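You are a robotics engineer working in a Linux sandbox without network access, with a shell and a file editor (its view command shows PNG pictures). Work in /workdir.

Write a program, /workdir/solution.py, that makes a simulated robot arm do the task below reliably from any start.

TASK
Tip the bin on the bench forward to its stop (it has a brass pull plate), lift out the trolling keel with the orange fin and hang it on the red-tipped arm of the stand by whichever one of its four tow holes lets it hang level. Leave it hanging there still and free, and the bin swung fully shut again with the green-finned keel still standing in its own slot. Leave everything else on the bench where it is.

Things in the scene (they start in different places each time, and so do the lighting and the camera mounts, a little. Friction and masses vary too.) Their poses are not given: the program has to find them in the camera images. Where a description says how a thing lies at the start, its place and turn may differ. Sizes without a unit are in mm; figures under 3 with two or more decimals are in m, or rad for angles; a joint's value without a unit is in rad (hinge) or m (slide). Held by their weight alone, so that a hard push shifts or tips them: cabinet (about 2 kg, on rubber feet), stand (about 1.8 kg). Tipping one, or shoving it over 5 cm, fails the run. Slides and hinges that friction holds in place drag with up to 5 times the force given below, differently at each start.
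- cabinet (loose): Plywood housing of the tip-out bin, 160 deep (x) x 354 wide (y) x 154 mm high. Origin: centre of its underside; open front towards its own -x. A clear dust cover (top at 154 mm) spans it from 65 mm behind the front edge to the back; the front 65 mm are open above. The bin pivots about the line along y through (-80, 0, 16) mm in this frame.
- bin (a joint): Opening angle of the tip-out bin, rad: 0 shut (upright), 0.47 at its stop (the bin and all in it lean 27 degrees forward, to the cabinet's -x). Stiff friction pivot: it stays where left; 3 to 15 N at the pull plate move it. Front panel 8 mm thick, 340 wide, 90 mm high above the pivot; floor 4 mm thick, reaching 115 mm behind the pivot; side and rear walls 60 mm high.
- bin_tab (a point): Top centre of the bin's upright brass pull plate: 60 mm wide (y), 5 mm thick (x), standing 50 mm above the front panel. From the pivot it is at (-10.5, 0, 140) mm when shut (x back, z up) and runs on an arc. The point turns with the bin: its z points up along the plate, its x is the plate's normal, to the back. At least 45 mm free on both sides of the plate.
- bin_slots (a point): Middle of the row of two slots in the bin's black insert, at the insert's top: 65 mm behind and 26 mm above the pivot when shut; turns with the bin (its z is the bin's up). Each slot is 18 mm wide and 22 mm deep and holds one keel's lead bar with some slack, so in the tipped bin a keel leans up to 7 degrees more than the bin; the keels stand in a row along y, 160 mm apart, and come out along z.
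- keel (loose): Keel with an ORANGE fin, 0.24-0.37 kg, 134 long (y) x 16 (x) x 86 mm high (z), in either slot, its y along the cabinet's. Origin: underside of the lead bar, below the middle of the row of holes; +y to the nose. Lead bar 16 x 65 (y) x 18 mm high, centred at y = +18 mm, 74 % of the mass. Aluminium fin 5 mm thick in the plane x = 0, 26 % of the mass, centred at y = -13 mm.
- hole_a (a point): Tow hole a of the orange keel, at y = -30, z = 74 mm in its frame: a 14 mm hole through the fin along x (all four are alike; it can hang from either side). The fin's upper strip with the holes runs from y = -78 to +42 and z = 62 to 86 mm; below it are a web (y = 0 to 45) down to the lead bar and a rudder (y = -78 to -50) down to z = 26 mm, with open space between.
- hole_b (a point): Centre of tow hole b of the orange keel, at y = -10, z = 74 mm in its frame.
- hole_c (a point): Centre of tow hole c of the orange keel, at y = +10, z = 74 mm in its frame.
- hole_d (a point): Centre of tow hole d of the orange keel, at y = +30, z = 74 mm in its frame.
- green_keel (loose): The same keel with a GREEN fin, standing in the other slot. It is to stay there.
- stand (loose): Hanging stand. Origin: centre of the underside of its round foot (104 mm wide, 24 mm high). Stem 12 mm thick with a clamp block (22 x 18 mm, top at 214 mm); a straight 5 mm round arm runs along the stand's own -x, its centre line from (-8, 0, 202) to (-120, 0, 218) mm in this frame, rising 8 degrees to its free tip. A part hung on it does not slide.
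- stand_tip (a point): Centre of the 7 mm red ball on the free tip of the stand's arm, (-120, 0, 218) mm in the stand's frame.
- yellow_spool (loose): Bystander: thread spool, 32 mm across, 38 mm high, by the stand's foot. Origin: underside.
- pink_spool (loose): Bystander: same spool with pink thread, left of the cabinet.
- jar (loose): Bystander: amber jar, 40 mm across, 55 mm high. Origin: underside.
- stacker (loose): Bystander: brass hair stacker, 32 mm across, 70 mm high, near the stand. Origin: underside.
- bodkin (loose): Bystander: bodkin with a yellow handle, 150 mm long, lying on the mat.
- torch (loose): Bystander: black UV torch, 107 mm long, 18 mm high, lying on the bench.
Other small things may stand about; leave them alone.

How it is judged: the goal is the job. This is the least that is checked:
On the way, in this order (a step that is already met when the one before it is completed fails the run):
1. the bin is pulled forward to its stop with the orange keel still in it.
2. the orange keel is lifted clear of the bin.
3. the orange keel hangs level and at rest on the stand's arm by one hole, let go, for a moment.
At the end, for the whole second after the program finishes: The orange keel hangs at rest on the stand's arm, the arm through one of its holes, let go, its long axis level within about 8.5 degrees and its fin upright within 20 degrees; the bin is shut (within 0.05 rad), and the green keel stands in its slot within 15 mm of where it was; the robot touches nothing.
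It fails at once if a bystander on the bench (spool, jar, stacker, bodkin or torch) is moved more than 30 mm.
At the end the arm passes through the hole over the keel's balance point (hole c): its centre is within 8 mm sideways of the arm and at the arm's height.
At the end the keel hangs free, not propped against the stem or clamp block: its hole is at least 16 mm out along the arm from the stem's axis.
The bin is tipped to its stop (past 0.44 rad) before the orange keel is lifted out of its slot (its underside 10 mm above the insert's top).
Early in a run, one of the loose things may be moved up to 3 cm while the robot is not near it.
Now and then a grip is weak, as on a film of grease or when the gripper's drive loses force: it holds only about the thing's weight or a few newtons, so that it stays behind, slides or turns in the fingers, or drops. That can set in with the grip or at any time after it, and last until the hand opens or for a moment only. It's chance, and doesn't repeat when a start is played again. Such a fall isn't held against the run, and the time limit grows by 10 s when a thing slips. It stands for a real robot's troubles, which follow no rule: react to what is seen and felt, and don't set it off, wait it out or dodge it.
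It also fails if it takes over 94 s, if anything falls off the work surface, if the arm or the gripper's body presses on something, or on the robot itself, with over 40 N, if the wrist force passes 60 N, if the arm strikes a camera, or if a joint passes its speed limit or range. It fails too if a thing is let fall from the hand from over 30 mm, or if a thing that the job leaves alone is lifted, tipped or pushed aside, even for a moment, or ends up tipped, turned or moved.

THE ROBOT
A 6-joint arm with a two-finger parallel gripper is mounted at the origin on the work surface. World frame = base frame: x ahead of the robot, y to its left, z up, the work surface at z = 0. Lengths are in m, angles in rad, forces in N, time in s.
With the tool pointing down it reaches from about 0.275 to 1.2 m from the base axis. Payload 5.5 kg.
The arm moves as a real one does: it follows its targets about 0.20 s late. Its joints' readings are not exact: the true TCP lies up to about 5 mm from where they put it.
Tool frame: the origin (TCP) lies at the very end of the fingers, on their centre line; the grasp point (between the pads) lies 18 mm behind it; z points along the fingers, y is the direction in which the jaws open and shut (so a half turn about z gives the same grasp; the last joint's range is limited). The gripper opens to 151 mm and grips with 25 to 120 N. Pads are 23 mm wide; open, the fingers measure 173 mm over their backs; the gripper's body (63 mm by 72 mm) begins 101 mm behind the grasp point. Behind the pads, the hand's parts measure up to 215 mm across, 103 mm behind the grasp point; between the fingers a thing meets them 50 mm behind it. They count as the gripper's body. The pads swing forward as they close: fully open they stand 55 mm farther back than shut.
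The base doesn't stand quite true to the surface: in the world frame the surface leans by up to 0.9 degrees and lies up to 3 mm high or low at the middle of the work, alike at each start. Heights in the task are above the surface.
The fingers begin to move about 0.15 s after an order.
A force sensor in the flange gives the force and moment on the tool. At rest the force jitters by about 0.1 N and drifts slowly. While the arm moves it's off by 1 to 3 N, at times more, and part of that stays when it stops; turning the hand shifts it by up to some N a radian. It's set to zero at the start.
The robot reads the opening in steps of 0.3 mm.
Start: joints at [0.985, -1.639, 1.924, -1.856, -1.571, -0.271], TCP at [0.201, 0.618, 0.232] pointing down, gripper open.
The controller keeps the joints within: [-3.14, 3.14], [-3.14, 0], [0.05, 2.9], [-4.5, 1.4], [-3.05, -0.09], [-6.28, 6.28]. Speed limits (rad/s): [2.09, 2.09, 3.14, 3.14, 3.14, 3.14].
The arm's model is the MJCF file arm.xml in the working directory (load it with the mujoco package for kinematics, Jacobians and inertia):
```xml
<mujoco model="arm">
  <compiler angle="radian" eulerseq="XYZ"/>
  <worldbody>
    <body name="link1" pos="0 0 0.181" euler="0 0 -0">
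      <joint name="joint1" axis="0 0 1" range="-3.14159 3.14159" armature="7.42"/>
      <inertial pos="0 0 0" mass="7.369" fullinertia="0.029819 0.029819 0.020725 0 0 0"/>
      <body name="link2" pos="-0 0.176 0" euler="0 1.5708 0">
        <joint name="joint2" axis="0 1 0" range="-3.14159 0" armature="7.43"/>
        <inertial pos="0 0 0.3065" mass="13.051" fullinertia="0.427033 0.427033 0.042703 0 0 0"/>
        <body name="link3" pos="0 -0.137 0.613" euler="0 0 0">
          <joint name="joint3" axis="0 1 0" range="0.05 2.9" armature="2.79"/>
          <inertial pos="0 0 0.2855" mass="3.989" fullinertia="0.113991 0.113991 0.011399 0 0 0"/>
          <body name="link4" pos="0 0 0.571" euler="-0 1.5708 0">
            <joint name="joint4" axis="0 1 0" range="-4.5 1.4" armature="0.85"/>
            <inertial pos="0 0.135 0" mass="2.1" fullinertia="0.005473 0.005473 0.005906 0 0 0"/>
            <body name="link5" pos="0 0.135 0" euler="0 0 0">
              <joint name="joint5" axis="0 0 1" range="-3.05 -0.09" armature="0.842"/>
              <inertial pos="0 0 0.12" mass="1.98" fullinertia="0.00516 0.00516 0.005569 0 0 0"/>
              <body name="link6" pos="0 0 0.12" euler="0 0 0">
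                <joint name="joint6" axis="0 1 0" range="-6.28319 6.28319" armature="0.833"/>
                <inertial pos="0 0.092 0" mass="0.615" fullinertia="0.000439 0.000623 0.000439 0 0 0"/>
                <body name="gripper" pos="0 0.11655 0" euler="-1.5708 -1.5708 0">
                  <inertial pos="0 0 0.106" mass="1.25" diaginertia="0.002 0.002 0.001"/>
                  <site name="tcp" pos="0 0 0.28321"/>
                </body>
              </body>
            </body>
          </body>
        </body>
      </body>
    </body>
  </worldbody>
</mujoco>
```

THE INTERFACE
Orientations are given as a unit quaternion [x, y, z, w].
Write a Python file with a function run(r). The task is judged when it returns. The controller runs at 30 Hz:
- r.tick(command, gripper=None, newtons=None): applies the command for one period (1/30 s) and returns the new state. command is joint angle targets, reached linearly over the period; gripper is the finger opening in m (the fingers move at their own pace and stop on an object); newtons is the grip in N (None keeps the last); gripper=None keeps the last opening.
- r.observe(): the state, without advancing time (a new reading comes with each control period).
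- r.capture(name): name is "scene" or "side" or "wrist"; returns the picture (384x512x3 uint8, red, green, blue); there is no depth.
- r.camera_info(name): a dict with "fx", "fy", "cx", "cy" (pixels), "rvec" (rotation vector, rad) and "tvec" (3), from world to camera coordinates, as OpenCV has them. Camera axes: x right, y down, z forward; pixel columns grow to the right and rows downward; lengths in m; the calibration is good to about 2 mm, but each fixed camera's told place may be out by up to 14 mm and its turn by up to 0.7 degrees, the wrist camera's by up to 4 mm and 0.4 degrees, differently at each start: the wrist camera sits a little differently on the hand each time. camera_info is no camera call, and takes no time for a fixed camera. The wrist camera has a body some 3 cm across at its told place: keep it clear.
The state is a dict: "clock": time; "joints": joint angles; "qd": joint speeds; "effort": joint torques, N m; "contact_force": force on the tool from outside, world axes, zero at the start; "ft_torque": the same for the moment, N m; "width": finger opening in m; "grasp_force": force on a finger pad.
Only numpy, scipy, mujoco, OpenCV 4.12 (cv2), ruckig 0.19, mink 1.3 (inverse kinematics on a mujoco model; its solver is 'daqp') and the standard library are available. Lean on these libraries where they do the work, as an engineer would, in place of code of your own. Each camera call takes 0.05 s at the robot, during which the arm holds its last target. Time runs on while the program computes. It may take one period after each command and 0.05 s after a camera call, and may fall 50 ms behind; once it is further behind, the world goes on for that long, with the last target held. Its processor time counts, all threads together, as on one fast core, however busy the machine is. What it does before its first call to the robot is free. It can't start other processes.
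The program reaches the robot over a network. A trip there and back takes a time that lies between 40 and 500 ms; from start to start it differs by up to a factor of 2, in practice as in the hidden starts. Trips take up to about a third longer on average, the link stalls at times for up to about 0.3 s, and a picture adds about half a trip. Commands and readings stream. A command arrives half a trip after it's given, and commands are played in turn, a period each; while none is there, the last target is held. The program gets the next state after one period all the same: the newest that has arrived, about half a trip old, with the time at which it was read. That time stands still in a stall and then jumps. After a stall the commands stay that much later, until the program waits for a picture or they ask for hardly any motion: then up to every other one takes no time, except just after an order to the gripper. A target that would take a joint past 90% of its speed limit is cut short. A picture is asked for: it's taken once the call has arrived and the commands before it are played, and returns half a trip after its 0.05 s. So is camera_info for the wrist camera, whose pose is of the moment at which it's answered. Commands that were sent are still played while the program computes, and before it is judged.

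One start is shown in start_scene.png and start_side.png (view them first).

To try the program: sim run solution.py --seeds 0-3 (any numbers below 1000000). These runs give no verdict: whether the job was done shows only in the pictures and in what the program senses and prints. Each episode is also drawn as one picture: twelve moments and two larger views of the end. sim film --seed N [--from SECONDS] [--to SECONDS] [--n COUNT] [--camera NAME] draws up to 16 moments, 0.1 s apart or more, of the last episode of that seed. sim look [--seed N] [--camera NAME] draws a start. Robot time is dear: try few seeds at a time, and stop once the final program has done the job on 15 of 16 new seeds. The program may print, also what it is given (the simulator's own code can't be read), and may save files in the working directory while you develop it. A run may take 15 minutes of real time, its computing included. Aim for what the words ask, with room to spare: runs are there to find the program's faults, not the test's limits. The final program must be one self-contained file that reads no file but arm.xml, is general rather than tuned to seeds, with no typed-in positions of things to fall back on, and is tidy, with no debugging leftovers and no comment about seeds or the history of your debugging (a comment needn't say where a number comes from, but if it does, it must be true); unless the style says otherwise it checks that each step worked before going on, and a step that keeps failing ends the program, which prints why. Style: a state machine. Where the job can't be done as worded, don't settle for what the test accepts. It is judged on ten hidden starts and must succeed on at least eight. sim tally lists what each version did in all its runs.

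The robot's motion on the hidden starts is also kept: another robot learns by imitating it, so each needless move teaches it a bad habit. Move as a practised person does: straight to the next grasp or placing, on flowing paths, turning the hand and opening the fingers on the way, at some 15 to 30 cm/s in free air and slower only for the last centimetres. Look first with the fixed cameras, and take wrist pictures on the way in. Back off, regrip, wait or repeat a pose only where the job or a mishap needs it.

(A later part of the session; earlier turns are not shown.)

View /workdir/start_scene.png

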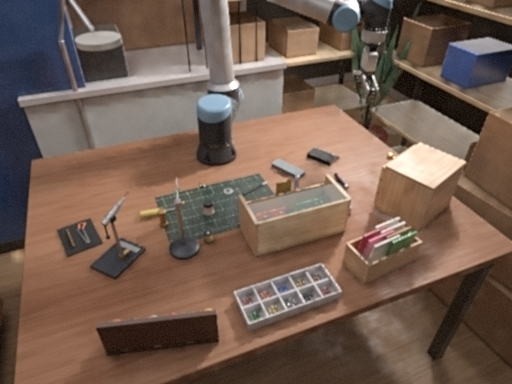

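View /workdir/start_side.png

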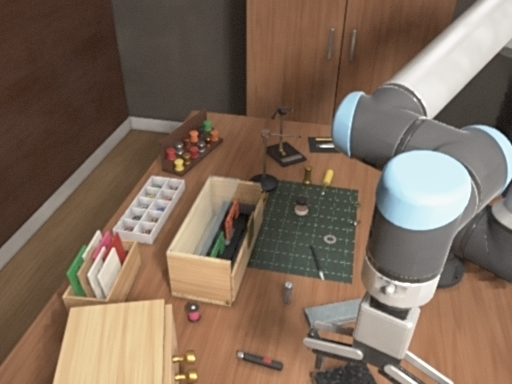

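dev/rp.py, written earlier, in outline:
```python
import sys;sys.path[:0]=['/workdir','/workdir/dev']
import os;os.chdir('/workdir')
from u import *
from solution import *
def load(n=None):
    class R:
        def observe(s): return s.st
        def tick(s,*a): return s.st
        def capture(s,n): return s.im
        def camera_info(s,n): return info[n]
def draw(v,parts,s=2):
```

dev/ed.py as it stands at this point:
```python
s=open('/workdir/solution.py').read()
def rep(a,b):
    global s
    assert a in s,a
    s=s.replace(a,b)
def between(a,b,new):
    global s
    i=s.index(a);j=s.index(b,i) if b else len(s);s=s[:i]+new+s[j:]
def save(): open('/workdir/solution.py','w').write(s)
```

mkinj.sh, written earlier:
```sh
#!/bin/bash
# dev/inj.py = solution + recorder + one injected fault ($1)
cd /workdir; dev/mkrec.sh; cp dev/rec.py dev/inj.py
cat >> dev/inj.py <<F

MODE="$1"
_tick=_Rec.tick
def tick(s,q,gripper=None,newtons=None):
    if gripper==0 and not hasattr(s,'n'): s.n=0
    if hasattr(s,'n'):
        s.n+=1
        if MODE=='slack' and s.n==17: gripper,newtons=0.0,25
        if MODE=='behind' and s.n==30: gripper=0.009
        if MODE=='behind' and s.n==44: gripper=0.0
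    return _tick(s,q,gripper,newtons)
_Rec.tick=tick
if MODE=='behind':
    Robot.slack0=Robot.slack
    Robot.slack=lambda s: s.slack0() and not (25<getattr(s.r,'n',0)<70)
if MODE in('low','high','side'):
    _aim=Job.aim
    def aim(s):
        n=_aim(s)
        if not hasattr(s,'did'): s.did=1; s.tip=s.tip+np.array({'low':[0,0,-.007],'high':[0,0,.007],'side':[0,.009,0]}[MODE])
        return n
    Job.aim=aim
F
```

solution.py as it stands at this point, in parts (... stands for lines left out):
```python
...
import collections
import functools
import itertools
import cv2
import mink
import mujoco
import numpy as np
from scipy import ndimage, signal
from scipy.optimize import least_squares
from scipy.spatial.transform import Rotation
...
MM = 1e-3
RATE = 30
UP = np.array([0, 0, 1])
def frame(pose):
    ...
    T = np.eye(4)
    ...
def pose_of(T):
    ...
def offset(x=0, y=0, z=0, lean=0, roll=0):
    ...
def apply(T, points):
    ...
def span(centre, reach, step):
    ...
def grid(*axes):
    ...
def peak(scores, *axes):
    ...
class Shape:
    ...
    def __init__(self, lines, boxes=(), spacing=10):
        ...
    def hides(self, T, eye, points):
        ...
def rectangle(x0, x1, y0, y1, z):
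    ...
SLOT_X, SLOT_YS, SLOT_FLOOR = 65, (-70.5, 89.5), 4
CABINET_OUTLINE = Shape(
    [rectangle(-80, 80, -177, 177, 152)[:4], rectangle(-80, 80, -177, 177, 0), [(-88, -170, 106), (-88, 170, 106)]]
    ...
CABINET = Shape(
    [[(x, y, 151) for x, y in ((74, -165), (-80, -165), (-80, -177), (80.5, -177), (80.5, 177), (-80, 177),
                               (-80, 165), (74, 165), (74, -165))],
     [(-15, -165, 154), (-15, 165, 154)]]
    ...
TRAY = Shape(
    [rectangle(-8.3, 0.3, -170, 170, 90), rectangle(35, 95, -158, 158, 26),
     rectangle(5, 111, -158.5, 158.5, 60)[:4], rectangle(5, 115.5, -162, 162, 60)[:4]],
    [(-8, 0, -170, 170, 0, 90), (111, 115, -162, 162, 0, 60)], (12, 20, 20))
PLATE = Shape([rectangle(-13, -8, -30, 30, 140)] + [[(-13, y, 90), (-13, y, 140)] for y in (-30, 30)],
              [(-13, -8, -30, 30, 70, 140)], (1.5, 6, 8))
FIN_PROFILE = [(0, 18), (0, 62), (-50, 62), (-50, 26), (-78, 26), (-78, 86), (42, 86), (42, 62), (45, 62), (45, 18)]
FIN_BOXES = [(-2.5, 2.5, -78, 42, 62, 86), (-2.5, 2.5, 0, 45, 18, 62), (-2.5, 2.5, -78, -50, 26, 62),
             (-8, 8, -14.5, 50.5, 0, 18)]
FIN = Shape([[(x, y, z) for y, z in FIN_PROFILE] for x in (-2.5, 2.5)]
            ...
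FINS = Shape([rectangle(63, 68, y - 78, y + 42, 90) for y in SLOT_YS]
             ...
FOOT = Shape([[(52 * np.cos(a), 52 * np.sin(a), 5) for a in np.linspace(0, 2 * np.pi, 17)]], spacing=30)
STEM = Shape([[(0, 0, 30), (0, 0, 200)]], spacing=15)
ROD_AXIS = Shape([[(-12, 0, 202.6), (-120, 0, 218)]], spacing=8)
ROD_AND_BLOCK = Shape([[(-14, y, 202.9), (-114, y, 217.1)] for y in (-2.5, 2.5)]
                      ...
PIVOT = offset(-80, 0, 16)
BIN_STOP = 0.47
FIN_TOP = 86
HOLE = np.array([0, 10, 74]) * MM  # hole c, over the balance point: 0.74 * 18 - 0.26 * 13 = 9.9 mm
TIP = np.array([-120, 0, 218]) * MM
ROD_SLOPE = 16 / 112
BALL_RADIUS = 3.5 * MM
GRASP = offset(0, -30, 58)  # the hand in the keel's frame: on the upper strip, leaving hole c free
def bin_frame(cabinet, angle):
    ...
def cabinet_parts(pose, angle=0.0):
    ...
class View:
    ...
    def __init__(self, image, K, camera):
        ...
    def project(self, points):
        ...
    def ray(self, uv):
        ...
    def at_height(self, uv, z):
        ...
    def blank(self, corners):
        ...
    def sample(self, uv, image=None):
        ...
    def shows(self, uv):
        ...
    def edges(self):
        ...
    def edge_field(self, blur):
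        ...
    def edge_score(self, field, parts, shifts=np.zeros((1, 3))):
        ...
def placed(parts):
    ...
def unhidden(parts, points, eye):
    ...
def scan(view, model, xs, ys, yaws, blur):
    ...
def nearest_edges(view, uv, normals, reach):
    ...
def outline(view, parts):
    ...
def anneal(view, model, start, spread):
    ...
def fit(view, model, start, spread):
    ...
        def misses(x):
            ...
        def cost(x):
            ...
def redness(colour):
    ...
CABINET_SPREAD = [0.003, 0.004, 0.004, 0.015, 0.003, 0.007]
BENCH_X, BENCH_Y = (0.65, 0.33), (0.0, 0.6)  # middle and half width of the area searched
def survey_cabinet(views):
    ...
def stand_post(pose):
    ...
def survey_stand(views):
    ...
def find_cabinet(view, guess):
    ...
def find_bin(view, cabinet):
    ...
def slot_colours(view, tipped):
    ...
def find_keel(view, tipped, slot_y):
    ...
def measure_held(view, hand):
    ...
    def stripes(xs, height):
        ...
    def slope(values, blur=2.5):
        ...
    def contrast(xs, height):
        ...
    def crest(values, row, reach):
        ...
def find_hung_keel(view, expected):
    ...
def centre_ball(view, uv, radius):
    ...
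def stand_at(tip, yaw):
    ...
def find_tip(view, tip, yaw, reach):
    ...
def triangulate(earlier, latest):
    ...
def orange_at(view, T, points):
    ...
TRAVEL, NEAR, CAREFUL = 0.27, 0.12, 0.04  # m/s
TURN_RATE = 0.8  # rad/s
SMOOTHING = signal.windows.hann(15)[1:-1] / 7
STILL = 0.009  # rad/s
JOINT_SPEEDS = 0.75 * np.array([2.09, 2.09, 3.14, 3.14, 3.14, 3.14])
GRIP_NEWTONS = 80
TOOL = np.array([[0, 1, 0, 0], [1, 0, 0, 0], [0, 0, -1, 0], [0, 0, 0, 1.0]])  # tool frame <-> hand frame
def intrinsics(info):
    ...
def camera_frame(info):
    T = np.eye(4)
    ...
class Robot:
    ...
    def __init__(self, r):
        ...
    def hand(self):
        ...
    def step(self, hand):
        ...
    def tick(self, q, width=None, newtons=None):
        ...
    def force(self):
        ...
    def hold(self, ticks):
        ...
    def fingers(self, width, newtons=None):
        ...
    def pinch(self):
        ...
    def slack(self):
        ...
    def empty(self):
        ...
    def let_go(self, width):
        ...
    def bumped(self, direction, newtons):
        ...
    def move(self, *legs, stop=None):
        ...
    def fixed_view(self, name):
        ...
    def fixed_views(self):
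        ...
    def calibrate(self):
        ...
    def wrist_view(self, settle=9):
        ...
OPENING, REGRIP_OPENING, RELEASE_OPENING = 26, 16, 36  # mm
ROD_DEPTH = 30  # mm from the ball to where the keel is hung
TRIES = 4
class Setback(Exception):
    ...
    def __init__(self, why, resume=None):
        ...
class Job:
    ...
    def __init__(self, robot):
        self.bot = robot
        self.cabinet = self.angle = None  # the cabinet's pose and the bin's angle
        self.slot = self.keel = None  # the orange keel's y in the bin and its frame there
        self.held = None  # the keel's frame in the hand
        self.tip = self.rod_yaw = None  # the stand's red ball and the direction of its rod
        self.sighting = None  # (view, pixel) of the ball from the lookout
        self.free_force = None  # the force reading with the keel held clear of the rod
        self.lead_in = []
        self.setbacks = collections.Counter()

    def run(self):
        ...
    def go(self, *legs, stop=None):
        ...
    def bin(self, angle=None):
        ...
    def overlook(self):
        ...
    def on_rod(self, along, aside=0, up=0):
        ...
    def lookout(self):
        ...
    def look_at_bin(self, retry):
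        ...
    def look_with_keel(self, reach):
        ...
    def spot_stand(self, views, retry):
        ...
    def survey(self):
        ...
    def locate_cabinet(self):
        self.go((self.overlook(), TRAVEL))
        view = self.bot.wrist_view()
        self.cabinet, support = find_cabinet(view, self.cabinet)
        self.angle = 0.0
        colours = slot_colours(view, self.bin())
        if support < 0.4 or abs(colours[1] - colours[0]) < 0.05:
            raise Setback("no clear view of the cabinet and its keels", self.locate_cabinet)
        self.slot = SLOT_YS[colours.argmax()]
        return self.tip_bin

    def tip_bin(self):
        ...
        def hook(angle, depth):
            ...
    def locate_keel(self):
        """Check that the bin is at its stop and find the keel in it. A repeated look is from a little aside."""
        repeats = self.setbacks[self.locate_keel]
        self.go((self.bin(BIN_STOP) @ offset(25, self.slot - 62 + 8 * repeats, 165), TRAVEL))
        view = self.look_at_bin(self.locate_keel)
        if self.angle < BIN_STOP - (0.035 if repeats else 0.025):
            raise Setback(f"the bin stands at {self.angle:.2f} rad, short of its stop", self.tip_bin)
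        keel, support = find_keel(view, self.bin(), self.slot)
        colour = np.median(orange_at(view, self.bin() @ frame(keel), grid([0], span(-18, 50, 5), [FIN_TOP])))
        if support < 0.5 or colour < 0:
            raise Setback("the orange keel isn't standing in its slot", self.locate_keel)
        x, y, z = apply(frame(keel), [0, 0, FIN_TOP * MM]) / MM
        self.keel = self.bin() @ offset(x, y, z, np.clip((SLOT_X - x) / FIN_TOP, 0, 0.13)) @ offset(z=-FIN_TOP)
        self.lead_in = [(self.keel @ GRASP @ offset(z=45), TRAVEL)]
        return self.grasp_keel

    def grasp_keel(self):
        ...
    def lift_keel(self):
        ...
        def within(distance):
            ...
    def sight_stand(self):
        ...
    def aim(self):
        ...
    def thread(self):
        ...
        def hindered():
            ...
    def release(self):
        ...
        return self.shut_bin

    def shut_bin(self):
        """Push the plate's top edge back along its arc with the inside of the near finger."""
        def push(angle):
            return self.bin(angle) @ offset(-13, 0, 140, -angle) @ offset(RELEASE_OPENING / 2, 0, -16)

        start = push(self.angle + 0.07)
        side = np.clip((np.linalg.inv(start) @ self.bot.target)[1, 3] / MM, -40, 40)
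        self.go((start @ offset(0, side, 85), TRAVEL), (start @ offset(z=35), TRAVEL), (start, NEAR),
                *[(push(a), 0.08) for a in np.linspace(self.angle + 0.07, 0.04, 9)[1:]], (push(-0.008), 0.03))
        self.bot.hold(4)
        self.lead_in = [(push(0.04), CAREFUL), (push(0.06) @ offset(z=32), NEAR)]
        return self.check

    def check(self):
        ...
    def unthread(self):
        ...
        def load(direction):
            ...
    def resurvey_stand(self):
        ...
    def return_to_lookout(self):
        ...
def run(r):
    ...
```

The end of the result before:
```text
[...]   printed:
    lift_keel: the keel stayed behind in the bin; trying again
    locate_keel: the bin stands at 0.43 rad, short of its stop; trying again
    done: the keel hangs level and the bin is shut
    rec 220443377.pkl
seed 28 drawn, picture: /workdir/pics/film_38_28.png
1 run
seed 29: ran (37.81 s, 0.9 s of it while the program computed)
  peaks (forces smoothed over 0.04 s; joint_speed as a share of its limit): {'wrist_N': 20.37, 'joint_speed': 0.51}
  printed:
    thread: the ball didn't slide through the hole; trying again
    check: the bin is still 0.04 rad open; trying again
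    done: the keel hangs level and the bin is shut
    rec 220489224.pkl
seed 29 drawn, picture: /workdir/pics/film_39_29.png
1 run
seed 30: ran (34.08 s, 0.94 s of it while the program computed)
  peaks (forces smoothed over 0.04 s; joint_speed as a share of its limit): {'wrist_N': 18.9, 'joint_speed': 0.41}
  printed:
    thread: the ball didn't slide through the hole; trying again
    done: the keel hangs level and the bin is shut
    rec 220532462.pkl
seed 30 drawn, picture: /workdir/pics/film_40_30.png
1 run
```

```bash
cd /workdir/dev; python - <<'E'
from rp import *
log,W,F,b=load('220401098')
T=[e for e in log if e[0]=='tick'];i=next(k for k,e in enumerate(T) if e[2]==0)
print([round(T[k][3]['grasp_force']) for k in range(i+10,i+60,3)])
ims=[]
for n in ('220443377','220489224'):
    log,W,F,b=load(n)
    cab,s=find_cabinet(W[0],survey_cabinet(F[:2])[0]);print(cab,s)
    for v in W[1:]:
        if v.st['width']>0.02 and np.linalg.norm(v.hand[:2,3]-cab[:2])<0.25:
            cab,a,s=find_bin(v,cab);print(v.st['clock'],cab,a,s);ims.append(draw(v,cabinet_parts(cab,a),2)[:600,150:900])
trace(log,b,28.3,32,4)
mont(ims[1:3]+ims[-2:],2,'dev/m1.png')
E
```

View /workdir/dev/m1.png

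```text
[0, 62, 62, 62, 62, 61, 62, 62, 62, 61, 61, 61, 61, 61, 61, 61, 61]
[ 0.5785  0.0696  0.0043  0.1142 -0.0048 -0.0033] 0.5535714285714286
8.4917 [0.5777 0.0702 0.0049 0.1185 0.0078 0.0001] 0.45292244838590867 0.6227272727272727
13.025 [0.5758 0.0699 0.0058 0.1228 0.0054 0.0058] 0.43013498377473813 0.6543778801843319
16.3833 [0.5748 0.0703 0.0058 0.1231 0.0056 0.0071] 0.4476833133733576 0.6559633027522935
32.3333 [0.5764 0.0698 0.0039 0.1178 0.0092 0.0013] 0.007870235111328868 0.5333333333333333
[ 0.568   0.0874  0.0024 -0.0741 -0.0018 -0.007 ] 0.7354260089686099
8.875 [ 0.5624  0.0897  0.006  -0.0744  0.0037 -0.0044] 0.455703796164021 0.655367231638418
32.5333 [ 0.5672  0.0882  0.0038 -0.0744  0.0057 -0.008 ] 0.035863844471900275 0.7596153846153846
35.9417 [ 0.567   0.0884  0.0041 -0.0735  0.0045 -0.0062] 0.001243348518982349 0.7401960784313726
28.33 [448.3 -83.3 221.8] [ 472.1 -186.   233.8] [-0.8  0.2 -0.1] [-0.02  0.01  0.03] 36.0 0.0
28.47 [440.4 -48.4 217.8] [ 464.3 -151.1  229.8] [-2.   1.5 -1.1] [-0.01  0.01  0.01] 36.0 0.0
28.60 [432.5 -13.5 213.8] [ 456.5 -116.2  225.8] [-1.9  1.   1.6] [-0.03 -0.    0.03] 36.0 0.0
28.74 [424.7  21.3 209.7] [448.2 -79.1 221.5] [-0.9  2.3  0.7] [-0.01  0.    0.02] 36.0 0.0
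28.88 [418.7  53.8 201.1] [440.4 -44.2 217.5] [-1.7  0.3 -0.2] [0.   0.01 0.03] 36.0 0.0
29.01 [417.4  79.8 180.8] [432.6  -9.3 213.5] [-2.4  1.5  1.1] [0.   0.01 0.02] 36.0 0.0
29.13 [418.4  96.  156.6] [425.8  22.8 208.6] [-2.   0.9  0.4] [0.06 0.04 0.02] 36.0 0.0
29.27 [418.9 100.8 138.1] [420.9  53.6 197.4] [-1.1  1.5  1.2] [0.12 0.07 0.01] 36.0 0.0
29.40 [420.8 100.8 126.5] [419.4  77.9 177.9] [-1.3  2.5 -0.4] [0.17 0.02 0.01] 36.0 0.0
29.53 [427.1 100.3 125.6] [419.1  92.8 156.5] [-1.7  1.7 -0.3] [0.18 0.02 0.04] 36.0 0.0
29.68 [436.1  99.7 130.4] [419.5  98.9 138.2] [-1.7  1.1 -0.7] [0.08 0.04 0.02] 36.0 0.0
29.81 [445.7  99.  135. ] [422.3 100.2 128.9] [-2.2  1.  -0.4] [0.02 0.08 0.02] 36.0 0.0
29.94 [455.7  98.2 138.8] [428.8 100.1 128.1] [-2.2  1.2 -0.2] [-0.01  0.05  0.02] 36.0 0.0
30.07 [465.9  97.5 141.8] [436.8  99.6 131.1] [-14.1   1.2  10. ] [-0.04  5.13  0.01] 36.0 6.2
30.19 [475.7  96.8 144. ] [445.2  98.9 134.9] [-12.9   0.9  11.9] [0.02 4.49 0.01] 36.0 5.5
30.33 [483.   96.2 145.2] [455.8  98.2 138.8] [-9.3  1.   8.3] [-0.03  3.43  0.01] 36.0 4.2
30.47 [486.8  96.  145.7] [466.   97.4 141.8] [-9.  -0.3  6.9] [-0.07  2.76  0.01] 36.0 3.4
30.61 [488.2  95.9 145.8] [475.8  96.7 144. ] [-8.1  0.2  5.7] [-0.11  2.26  0.03] 36.0 2.8
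30.73 [488.3  95.8 145.9] [482.   96.3 145. ] [-5.5  0.1  4.5] [-0.17  2.02  0.02] 36.0 2.5
30.86 [488.3  95.8 145.9] [485.7  96.  145.6] [-6.4  0.1  6.1] [-0.24  1.98  0.02] 36.0 2.4
31.00 [487.5  95.9 145.8] [487.5  95.8 145.8] [-6.1  0.4  4.3] [-0.21  1.89  0.03] 36.0 2.3
31.14 [484.4  96.1 146.6] [488.   95.8 145.9] [-6.1  0.5  4.8] [-0.24  1.93  0.02] 36.0 2.3
31.27 [481.2  96.4 154.2] [487.9  95.8 145.9] [-3.9  0.4  2.7] [-0.2   1.15  0.04] 36.0 1.4
31.39 [477.6  96.3 169.5] [486.9  95.9 145.9] [-0.5  0.9 -0.3] [-0.01 -0.02  0.01] 36.0 0.0
31.53 [464.5  94.4 190.3] [483.9  96.2 148.3] [-1.2  0.8 -0.7] [ 0.   -0.    0.03] 36.0 0.0
31.67 [445.6  91.5 211. ] [480.9  96.3 157. ] [-0.5  1.1 -1.9] [ 0.01 -0.05  0.02] 36.0 0.0
31.80 [437.   90.1 219.9] [475.   95.7 172.2] [0.7 0.4 0.5] [ 0.03 -0.14  0.02] 36.0 0.0
31.93 [436.3  90.  220.6] [461.7  93.7 192.1] [-0.4 -0.1 -0.1] [-0.   -0.01  0.01] 36.0 0.0
```

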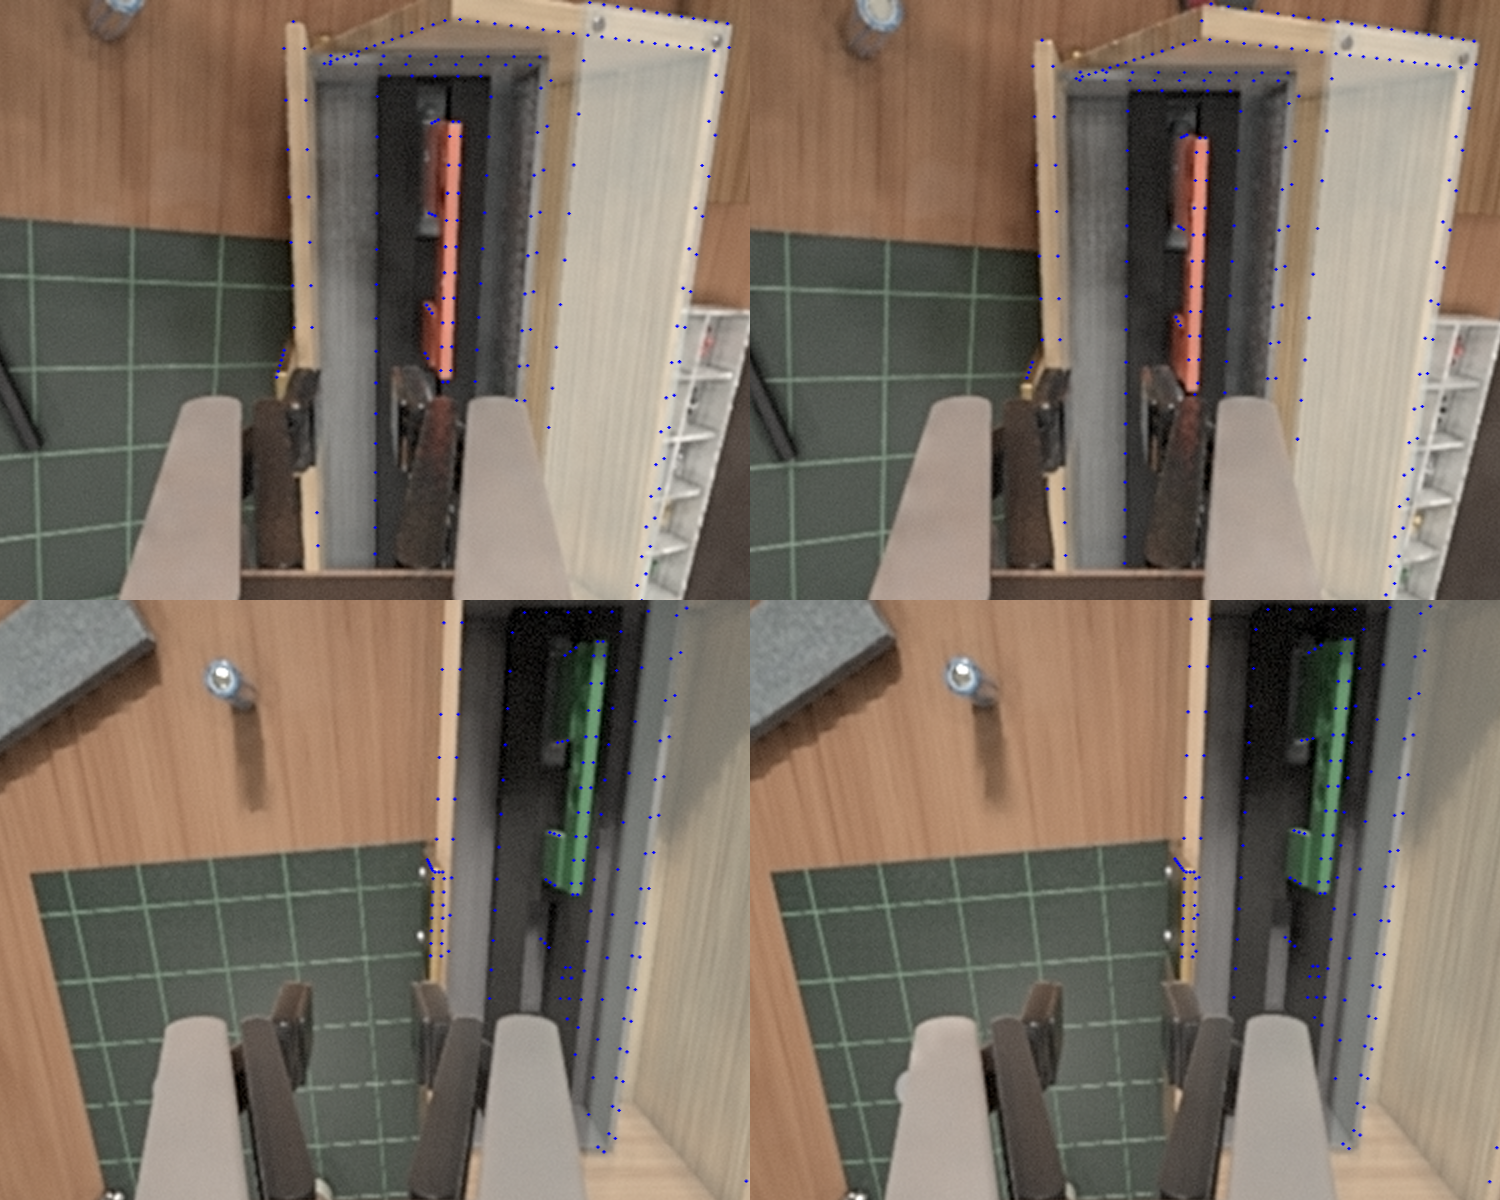

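```bash
cd /workdir/dev; python - <<'E'
from ed import *
rep('''        repeats = self.setbacks[self.locate_keel]
''','''        repeats = self.setbacks[self.locate_keel] + self.setbacks[self.lift_keel]
''')
rep("8 * repeats, 165","6 * repeats, 165")
rep("(0.035 if repeats else 0.025)","(0.045 if repeats else 0.025)")
rep('''        self.angle = 0.0
''','''        self.angle, self.untouched = 0.0, self.cabinet
''')
rep('''        self.slot = self.keel = None''','''        self.untouched = None  # the cabinet's pose before the pull
        self.slot = self.keel = None''')
rep('''        """Push the plate's top edge back along its arc with the inside of the near finger."""
''','''        """Push the plate's top edge back along its arc with the inside of the near finger.

        A cabinet that crept forward under the pull creeps back under the push, so the push goes on further.
        """
''')
rep('''        start = push(self.angle + 0.07)
''','''        start = push(self.angle + 0.07)
        creep = np.clip(apply(np.linalg.inv(frame(self.cabinet)), self.untouched[:3])[0] / MM, 0, 8)
''')
rep('''np.linspace(self.angle + 0.07, 0.04, 9)[1:]], (push(-0.008), 0.03))''','''np.linspace(self.angle + 0.07, 0.04, 9)[1:]],
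                (push(-0.008) @ offset(0.5 * creep), 0.03))''')
save()
E
cd ..; sed -i "s/gripper,newtons=0.0,25/gripper=0.0048/" dev/mkinj.sh; for m in "slack 31" "low 32"; do set -- $m; dev/mkinj.sh $1; sim run dev/inj.py --seeds $2; done
```

```text
seed 31: ran (28.04 s, 0.62 s of it while the program computed)
  peaks (forces smoothed over 0.04 s; joint_speed as a share of its limit): {'wrist_N': 19.62, 'joint_speed': 0.34}
  printed:
    lift_keel: the grip went slack with the keel still in its slot; trying again
    done: the keel hangs level and the bin is shut
    rec 220724567.pkl
seed 31 drawn, picture: /workdir/pics/film_41_31.png
1 run
seed 32: ran (33.39 s, 0.57 s of it while the program computed)
  peaks (forces smoothed over 0.04 s; joint_speed as a share of its limit): {'wrist_N': 19.78, 'joint_speed': 0.38}
  printed:
    thread: the ball didn't slide through the hole; trying again
    done: the keel hangs level and the bin is shut
    rec 220770390.pkl
seed 32 drawn, picture: /workdir/pics/film_42_32.png
1 run
```

View /workdir/pics/film_42_32.png

```bash
cd /workdir; sed -n 1,30p solution.py; sed -n 85,150p solution.py; sed -n 375,450p solution.py; for w in $(grep -oE "^(def|class) \w+|^[A-Z_]+ " solution.py | awk '{print $NF}'); do [ $(grep -cw $w solution.py) -lt 2 ] && echo unused $w; done; grep -n "print" solution.py
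```

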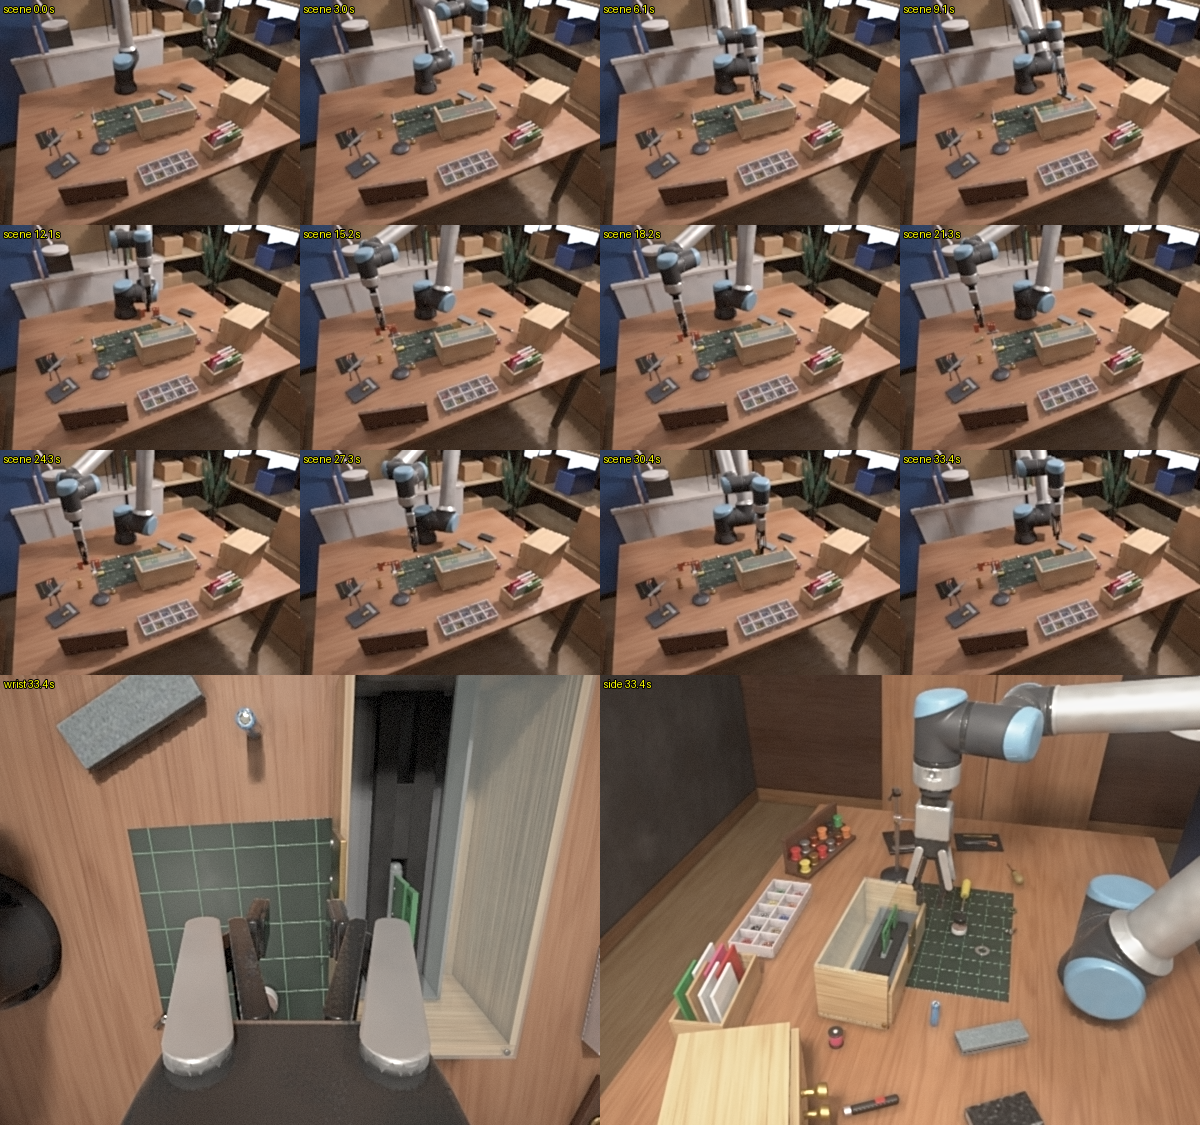

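```text
"""Tip the bin, hang the orange keel on the stand by its balance hole, and shut the bin.

The fixed cameras give the rough places of the cabinet and the stand. Wrist pictures taken on the way in
refine them by fitting edge models. The sequence is the state machine in Job.

Frames are 4x4 matrices in metres; model dimensions and offsets are written in millimetres. The hand
frame lies at the fingertips, with x along the jaws' travel, y towards the wrist camera and z up the hand.
A positive lean tips a frame's z towards its -x, as the bin does when it opens.
"""
import collections
import functools
import itertools

import cv2
import mink
import mujoco
import numpy as np
from scipy import ndimage, signal
from scipy.optimize import least_squares
from scipy.spatial.transform import Rotation

cv2.setNumThreads(1)
MM = 1e-3
RATE = 30
UP = np.array([0, 0, 1])


# ---------------------------------------------------------------- geometry

def frame(pose):


def rectangle(x0, x1, y0, y1, z):
    return [(x0, y0, z), (x1, y0, z), (x1, y1, z), (x0, y1, z), (x0, y0, z)]


# Each model is in its own thing's frame. TRAY, PLATE, FINS and the keels' origins in the slots are in the bin's.
SLOT_X, SLOT_YS, SLOT_FLOOR = 65, (-70.5, 89.5), 4
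CABINET_OUTLINE = Shape(
    [rectangle(-80, 80, -177, 177, 152)[:4], rectangle(-80, 80, -177, 177, 0), [(-88, -170, 106), (-88, 170, 106)]]
    + [[(x, y, 0), (x, y, 152)] for x in (-80, 80) for y in (-177, 177)],
    [(-80, 80, -177, 177, 0, 152)], 40)
CABINET = Shape(
    [[(x, y, 151) for x, y in ((74, -165), (-80, -165), (-80, -177), (80.5, -177), (80.5, 177), (-80, 177),
                               (-80, 165), (74, 165), (74, -165))],
     [(-15, -165, 154), (-15, 165, 154)]]
    + [[(-80, y, 30), (-80, y, 151)] for y in (-165, 165)],
    [(-80, 80, 165, 177, 0, 151), (-80, 80, -177, -165, 0, 151), (74, 80, -177, 177, 0, 151)], (8, 20, 8))
TRAY = Shape(
    [rectangle(-8.3, 0.3, -170, 170, 90), rectangle(35, 95, -158, 158, 26),
     rectangle(5, 111, -158.5, 158.5, 60)[:4], rectangle(5, 115.5, -162, 162, 60)[:4]],
    [(-8, 0, -170, 170, 0, 90), (111, 115, -162, 162, 0, 60)], (12, 20, 20))
PLATE = Shape([rectangle(-13, -8, -30, 30, 140)] + [[(-13, y, 90), (-13, y, 140)] for y in (-30, 30)],
              [(-13, -8, -30, 30, 70, 140)], (1.5, 6, 8))
FIN_PROFILE = [(0, 18), (0, 62), (-50, 62), (-50, 26), (-78, 26), (-78, 86), (42, 86), (42, 62), (45, 62), (45, 18)]
FIN_BOXES = [(-2.5, 2.5, -78, 42, 62, 86), (-2.5, 2.5, 0, 45, 18, 62), (-2.5, 2.5, -78, -50, 26, 62),
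             (-8, 8, -14.5, 50.5, 0, 18)]
FIN = Shape([[(x, y, z) for y, z in FIN_PROFILE] for x in (-2.5, 2.5)]
            + [[(-2.5, y, 86), (2.5, y, 86)] for y in (-78, 42)], FIN_BOXES, (1.2, 6, 6))
FINS = Shape([rectangle(63, 68, y - 78, y + 42, 90) for y in SLOT_YS]
             + [[(62.5, y + end, 32), (62.5, y + end, 64)] for y in SLOT_YS for end in (-78, -50, 0, 45)],
             spacing=(2.5, 12, 12))
FOOT = Shape([[(52 * np.cos(a), 52 * np.sin(a), 5) for a in np.linspace(0, 2 * np.pi, 17)]], spacing=30)
STEM = Shape([[(0, 0, 30), (0, 0, 200)]], spacing=15)
ROD_AXIS = Shape([[(-12, 0, 202.6), (-120, 0, 218)]], spacing=8)
ROD_AND_BLOCK = Shape([[(-14, y, 202.9), (-114, y, 217.1)] for y in (-2.5, 2.5)]
                      + [rectangle(-11, 11, -9, 9, 214)], spacing=6)

PIVOT = offset(-80, 0, 16)
BIN_STOP = 0.47
FIN_TOP = 86
HOLE = np.array([0, 10, 74]) * MM  # hole c, over the balance point: 0.74 * 18 - 0.26 * 13 = 9.9 mm
TIP = np.array([-120, 0, 218]) * MM
ROD_SLOPE = 16 / 112
BALL_RADIUS = 3.5 * MM
GRASP = offset(0, -30, 58)  # the hand in the keel's frame: on the upper strip, leaving hole c free


def bin_frame(cabinet, angle):
    return cabinet @ PIVOT @ offset(lean=angle)


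def cabinet_parts(pose, angle=0.0):
    cabinet = frame(pose)
    tipped = bin_frame(cabinet, angle)
    return [(CABINET, cabinet), (TRAY, tipped), (PLATE, tipped), (FINS, tipped)]


# ---------------------------------------------------------------- vision

class View:
    """A picture, its camera, and the pixels of it that the hand leaves free."""

    def __init__(self, image, K, camera):
        self.image = image.astype(np.float32)
        self.K, self.camera, self.eye = K, camera, camera[:3, 3]
    lean, y = peak(scores, leans, ys)
    return fit(view, lambda p: [(FIN, tipped @ frame(p))], [SLOT_X * MM, y, SLOT_FLOOR * MM, 0, lean, 0],
               [0.0015, 0.003, 0.0015, 0.01, 0.02, 0.005])


def measure_held(view, hand):
    """Pose in the hand of the keel, which the camera sees edge-on, and its score (0 to 7).

    The tail of the fin gives one ray. The steps at the fin's nose and the two ends of the lead bar
    then give the place along that ray and the roll.
    """
    local = View(view.image, view.K, np.linalg.inv(hand) @ view.camera)
    rows = np.arange(0, len(view.image) - 1, 0.25)

    def stripes(xs, height):
        """Colours down the picture along lines that run with the keel, at this height on it (mm)."""
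        lines = []
        for x in xs:
            u, v = local.project(np.array([(x, 60, height), (x, -50, height)]) * MM - [0, 0, GRASP[2, 3]]).T
            lines.append(np.c_[np.polyval(np.polyfit(v, u, 1), rows), rows])
        return local.sample(np.array(lines))

    def slope(values, blur=2.5):
        return 4 * ndimage.gaussian_filter1d(values, blur, axis=0, order=1)

    def contrast(xs, height):
        return np.tanh(np.linalg.norm(slope(stripes(xs, height).mean(0)), axis=1) / 25)

    def crest(values, row, reach):
        i = np.where(abs(rows - row) < reach, values, -np.inf).argmax()
        return rows[i], values[i]

    orange = stripes([-1, 0, 1], FIN_TOP).mean(0) @ [1, -1.5, 0.5]
    top, end = local.project(apply(np.linalg.inv(GRASP), np.array([(0, 22, FIN_TOP), (0, -78, FIN_TOP)]) * MM))
    level = np.median(orange[abs(rows - top[1]) < 8])
    grey = rows[(rows < top[1]) & (orange < 0.3 * level)]
    tail, fall = crest(-slope(orange, 4), end[1] - 4, 16)
    if level < 30 or fall < 2 or not len(grey):
        return None, 0.0
    nose, upper = grey[-1], contrast([-1, 0, 1], FIN_TOP)
    tail = crest(upper, tail, 2)[0]

    # The keel tilts a little in the soft pads, so the bar is looked for by its two sides.
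    xs = span(0, 15, 0.25)
    sides = np.tanh(np.linalg.norm(slope(stripes(xs, 12)[:, abs(rows - nose) < 10].mean(1)), axis=1) / 25)
    bar = peak(np.interp(xs - 7.8, xs, sides, 0, 0) + np.interp(xs + 7.8, xs, sides, 0, 0), xs)[0]
    lower = contrast(bar + np.array([-1, 0, 1]), 18)
    flanks = np.maximum(contrast(bar - np.array([5, 6]), 18), contrast(bar + np.array([5, 6]), 18))

    # (y, z) of the four steps at the fin's nose, the bar's round nose and its rear end, and the tail.
    marks = np.array([(45, 18), (45, 62), (42, 62), (42, 86), (58.8, 9), (-13.8, 18), (-78, 86)]) * MM
    ys, rolls = span(-GRASP[1, 3], 0.014, 0.0002), span(0, 0.3, 0.005)
    cos, sin = np.cos(rolls)[:, None], np.sin(rolls)[:, None]
    y = ys[:, None, None] + marks[:, 0] * cos - marks[:, 1] * sin
    z = marks[:, 0] * sin + marks[:, 1] * cos
    ray = local.ray([end[0], tail])
    zs = local.eye[2] + (y[..., -1] - local.eye[1]) * ray[2] / ray[1] - z[:, -1]
    at = local.project(np.stack([0 * y, y, z + zs[..., None]], -1))[..., 1]
    steps = np.minimum.accumulate(at[..., 3::-1], -1)[..., ::-1]
    apart = np.clip(np.diff(steps, append=np.inf) / 2.5, 0, 1)
    score = (apart[..., 0] * np.interp(steps[..., 0], rows, lower)
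             + (apart[..., 1:] * np.interp(steps[..., 1:], rows, upper)).sum(-1)
             + 1.5 * np.interp(at[..., 4], rows, lower) + 1.5 * np.interp(at[..., 5], rows, flanks)
             - 0.2 * np.maximum(abs(steps[..., 0] - nose) - 1.5, 0) ** 2)
    i, j = np.unravel_index((score - 3 * abs(rolls)).argmax(), score.shape)
    return frame([0, ys[i], zs[i, j], 0, 0, rolls[j]]), score[i, j]


def find_hung_keel(view, expected):
    """Roll of the keel that hangs about where expected, and how orange its fin is, from a fixed camera."""
    shifts = grid([0], span(0, 0.03, 0.003), span(0, 0.03, 0.003)).reshape(-1, 3)
    face = grid([0], span(-18, 55, 5), span(56, 30, 5)).reshape(-1, 3) * MM
    solid = ((face[:, None] > FIN.boxes[:3, :, 0]) & (face[:, None] < FIN.boxes[:3, :, 1])).all(-1).any(-1)
    red = redness(view.sample(view.project(apply(expected, face + shifts[:, None]))))
    contrast = red[:, solid].mean(1) - red[:, ~solid].mean(1) / 2
    p, _ = fit(view, lambda p: [(FIN, expected @ frame(p))], [*shifts[contrast.argmax()], 0, 0, 0],
690:                    print(f"giving up in {state.__name__}: {setback}")
692:                print(f"{state.__name__}: {setback}; trying again")
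694:        print("done: the keel hangs level and the bin is shut")
```

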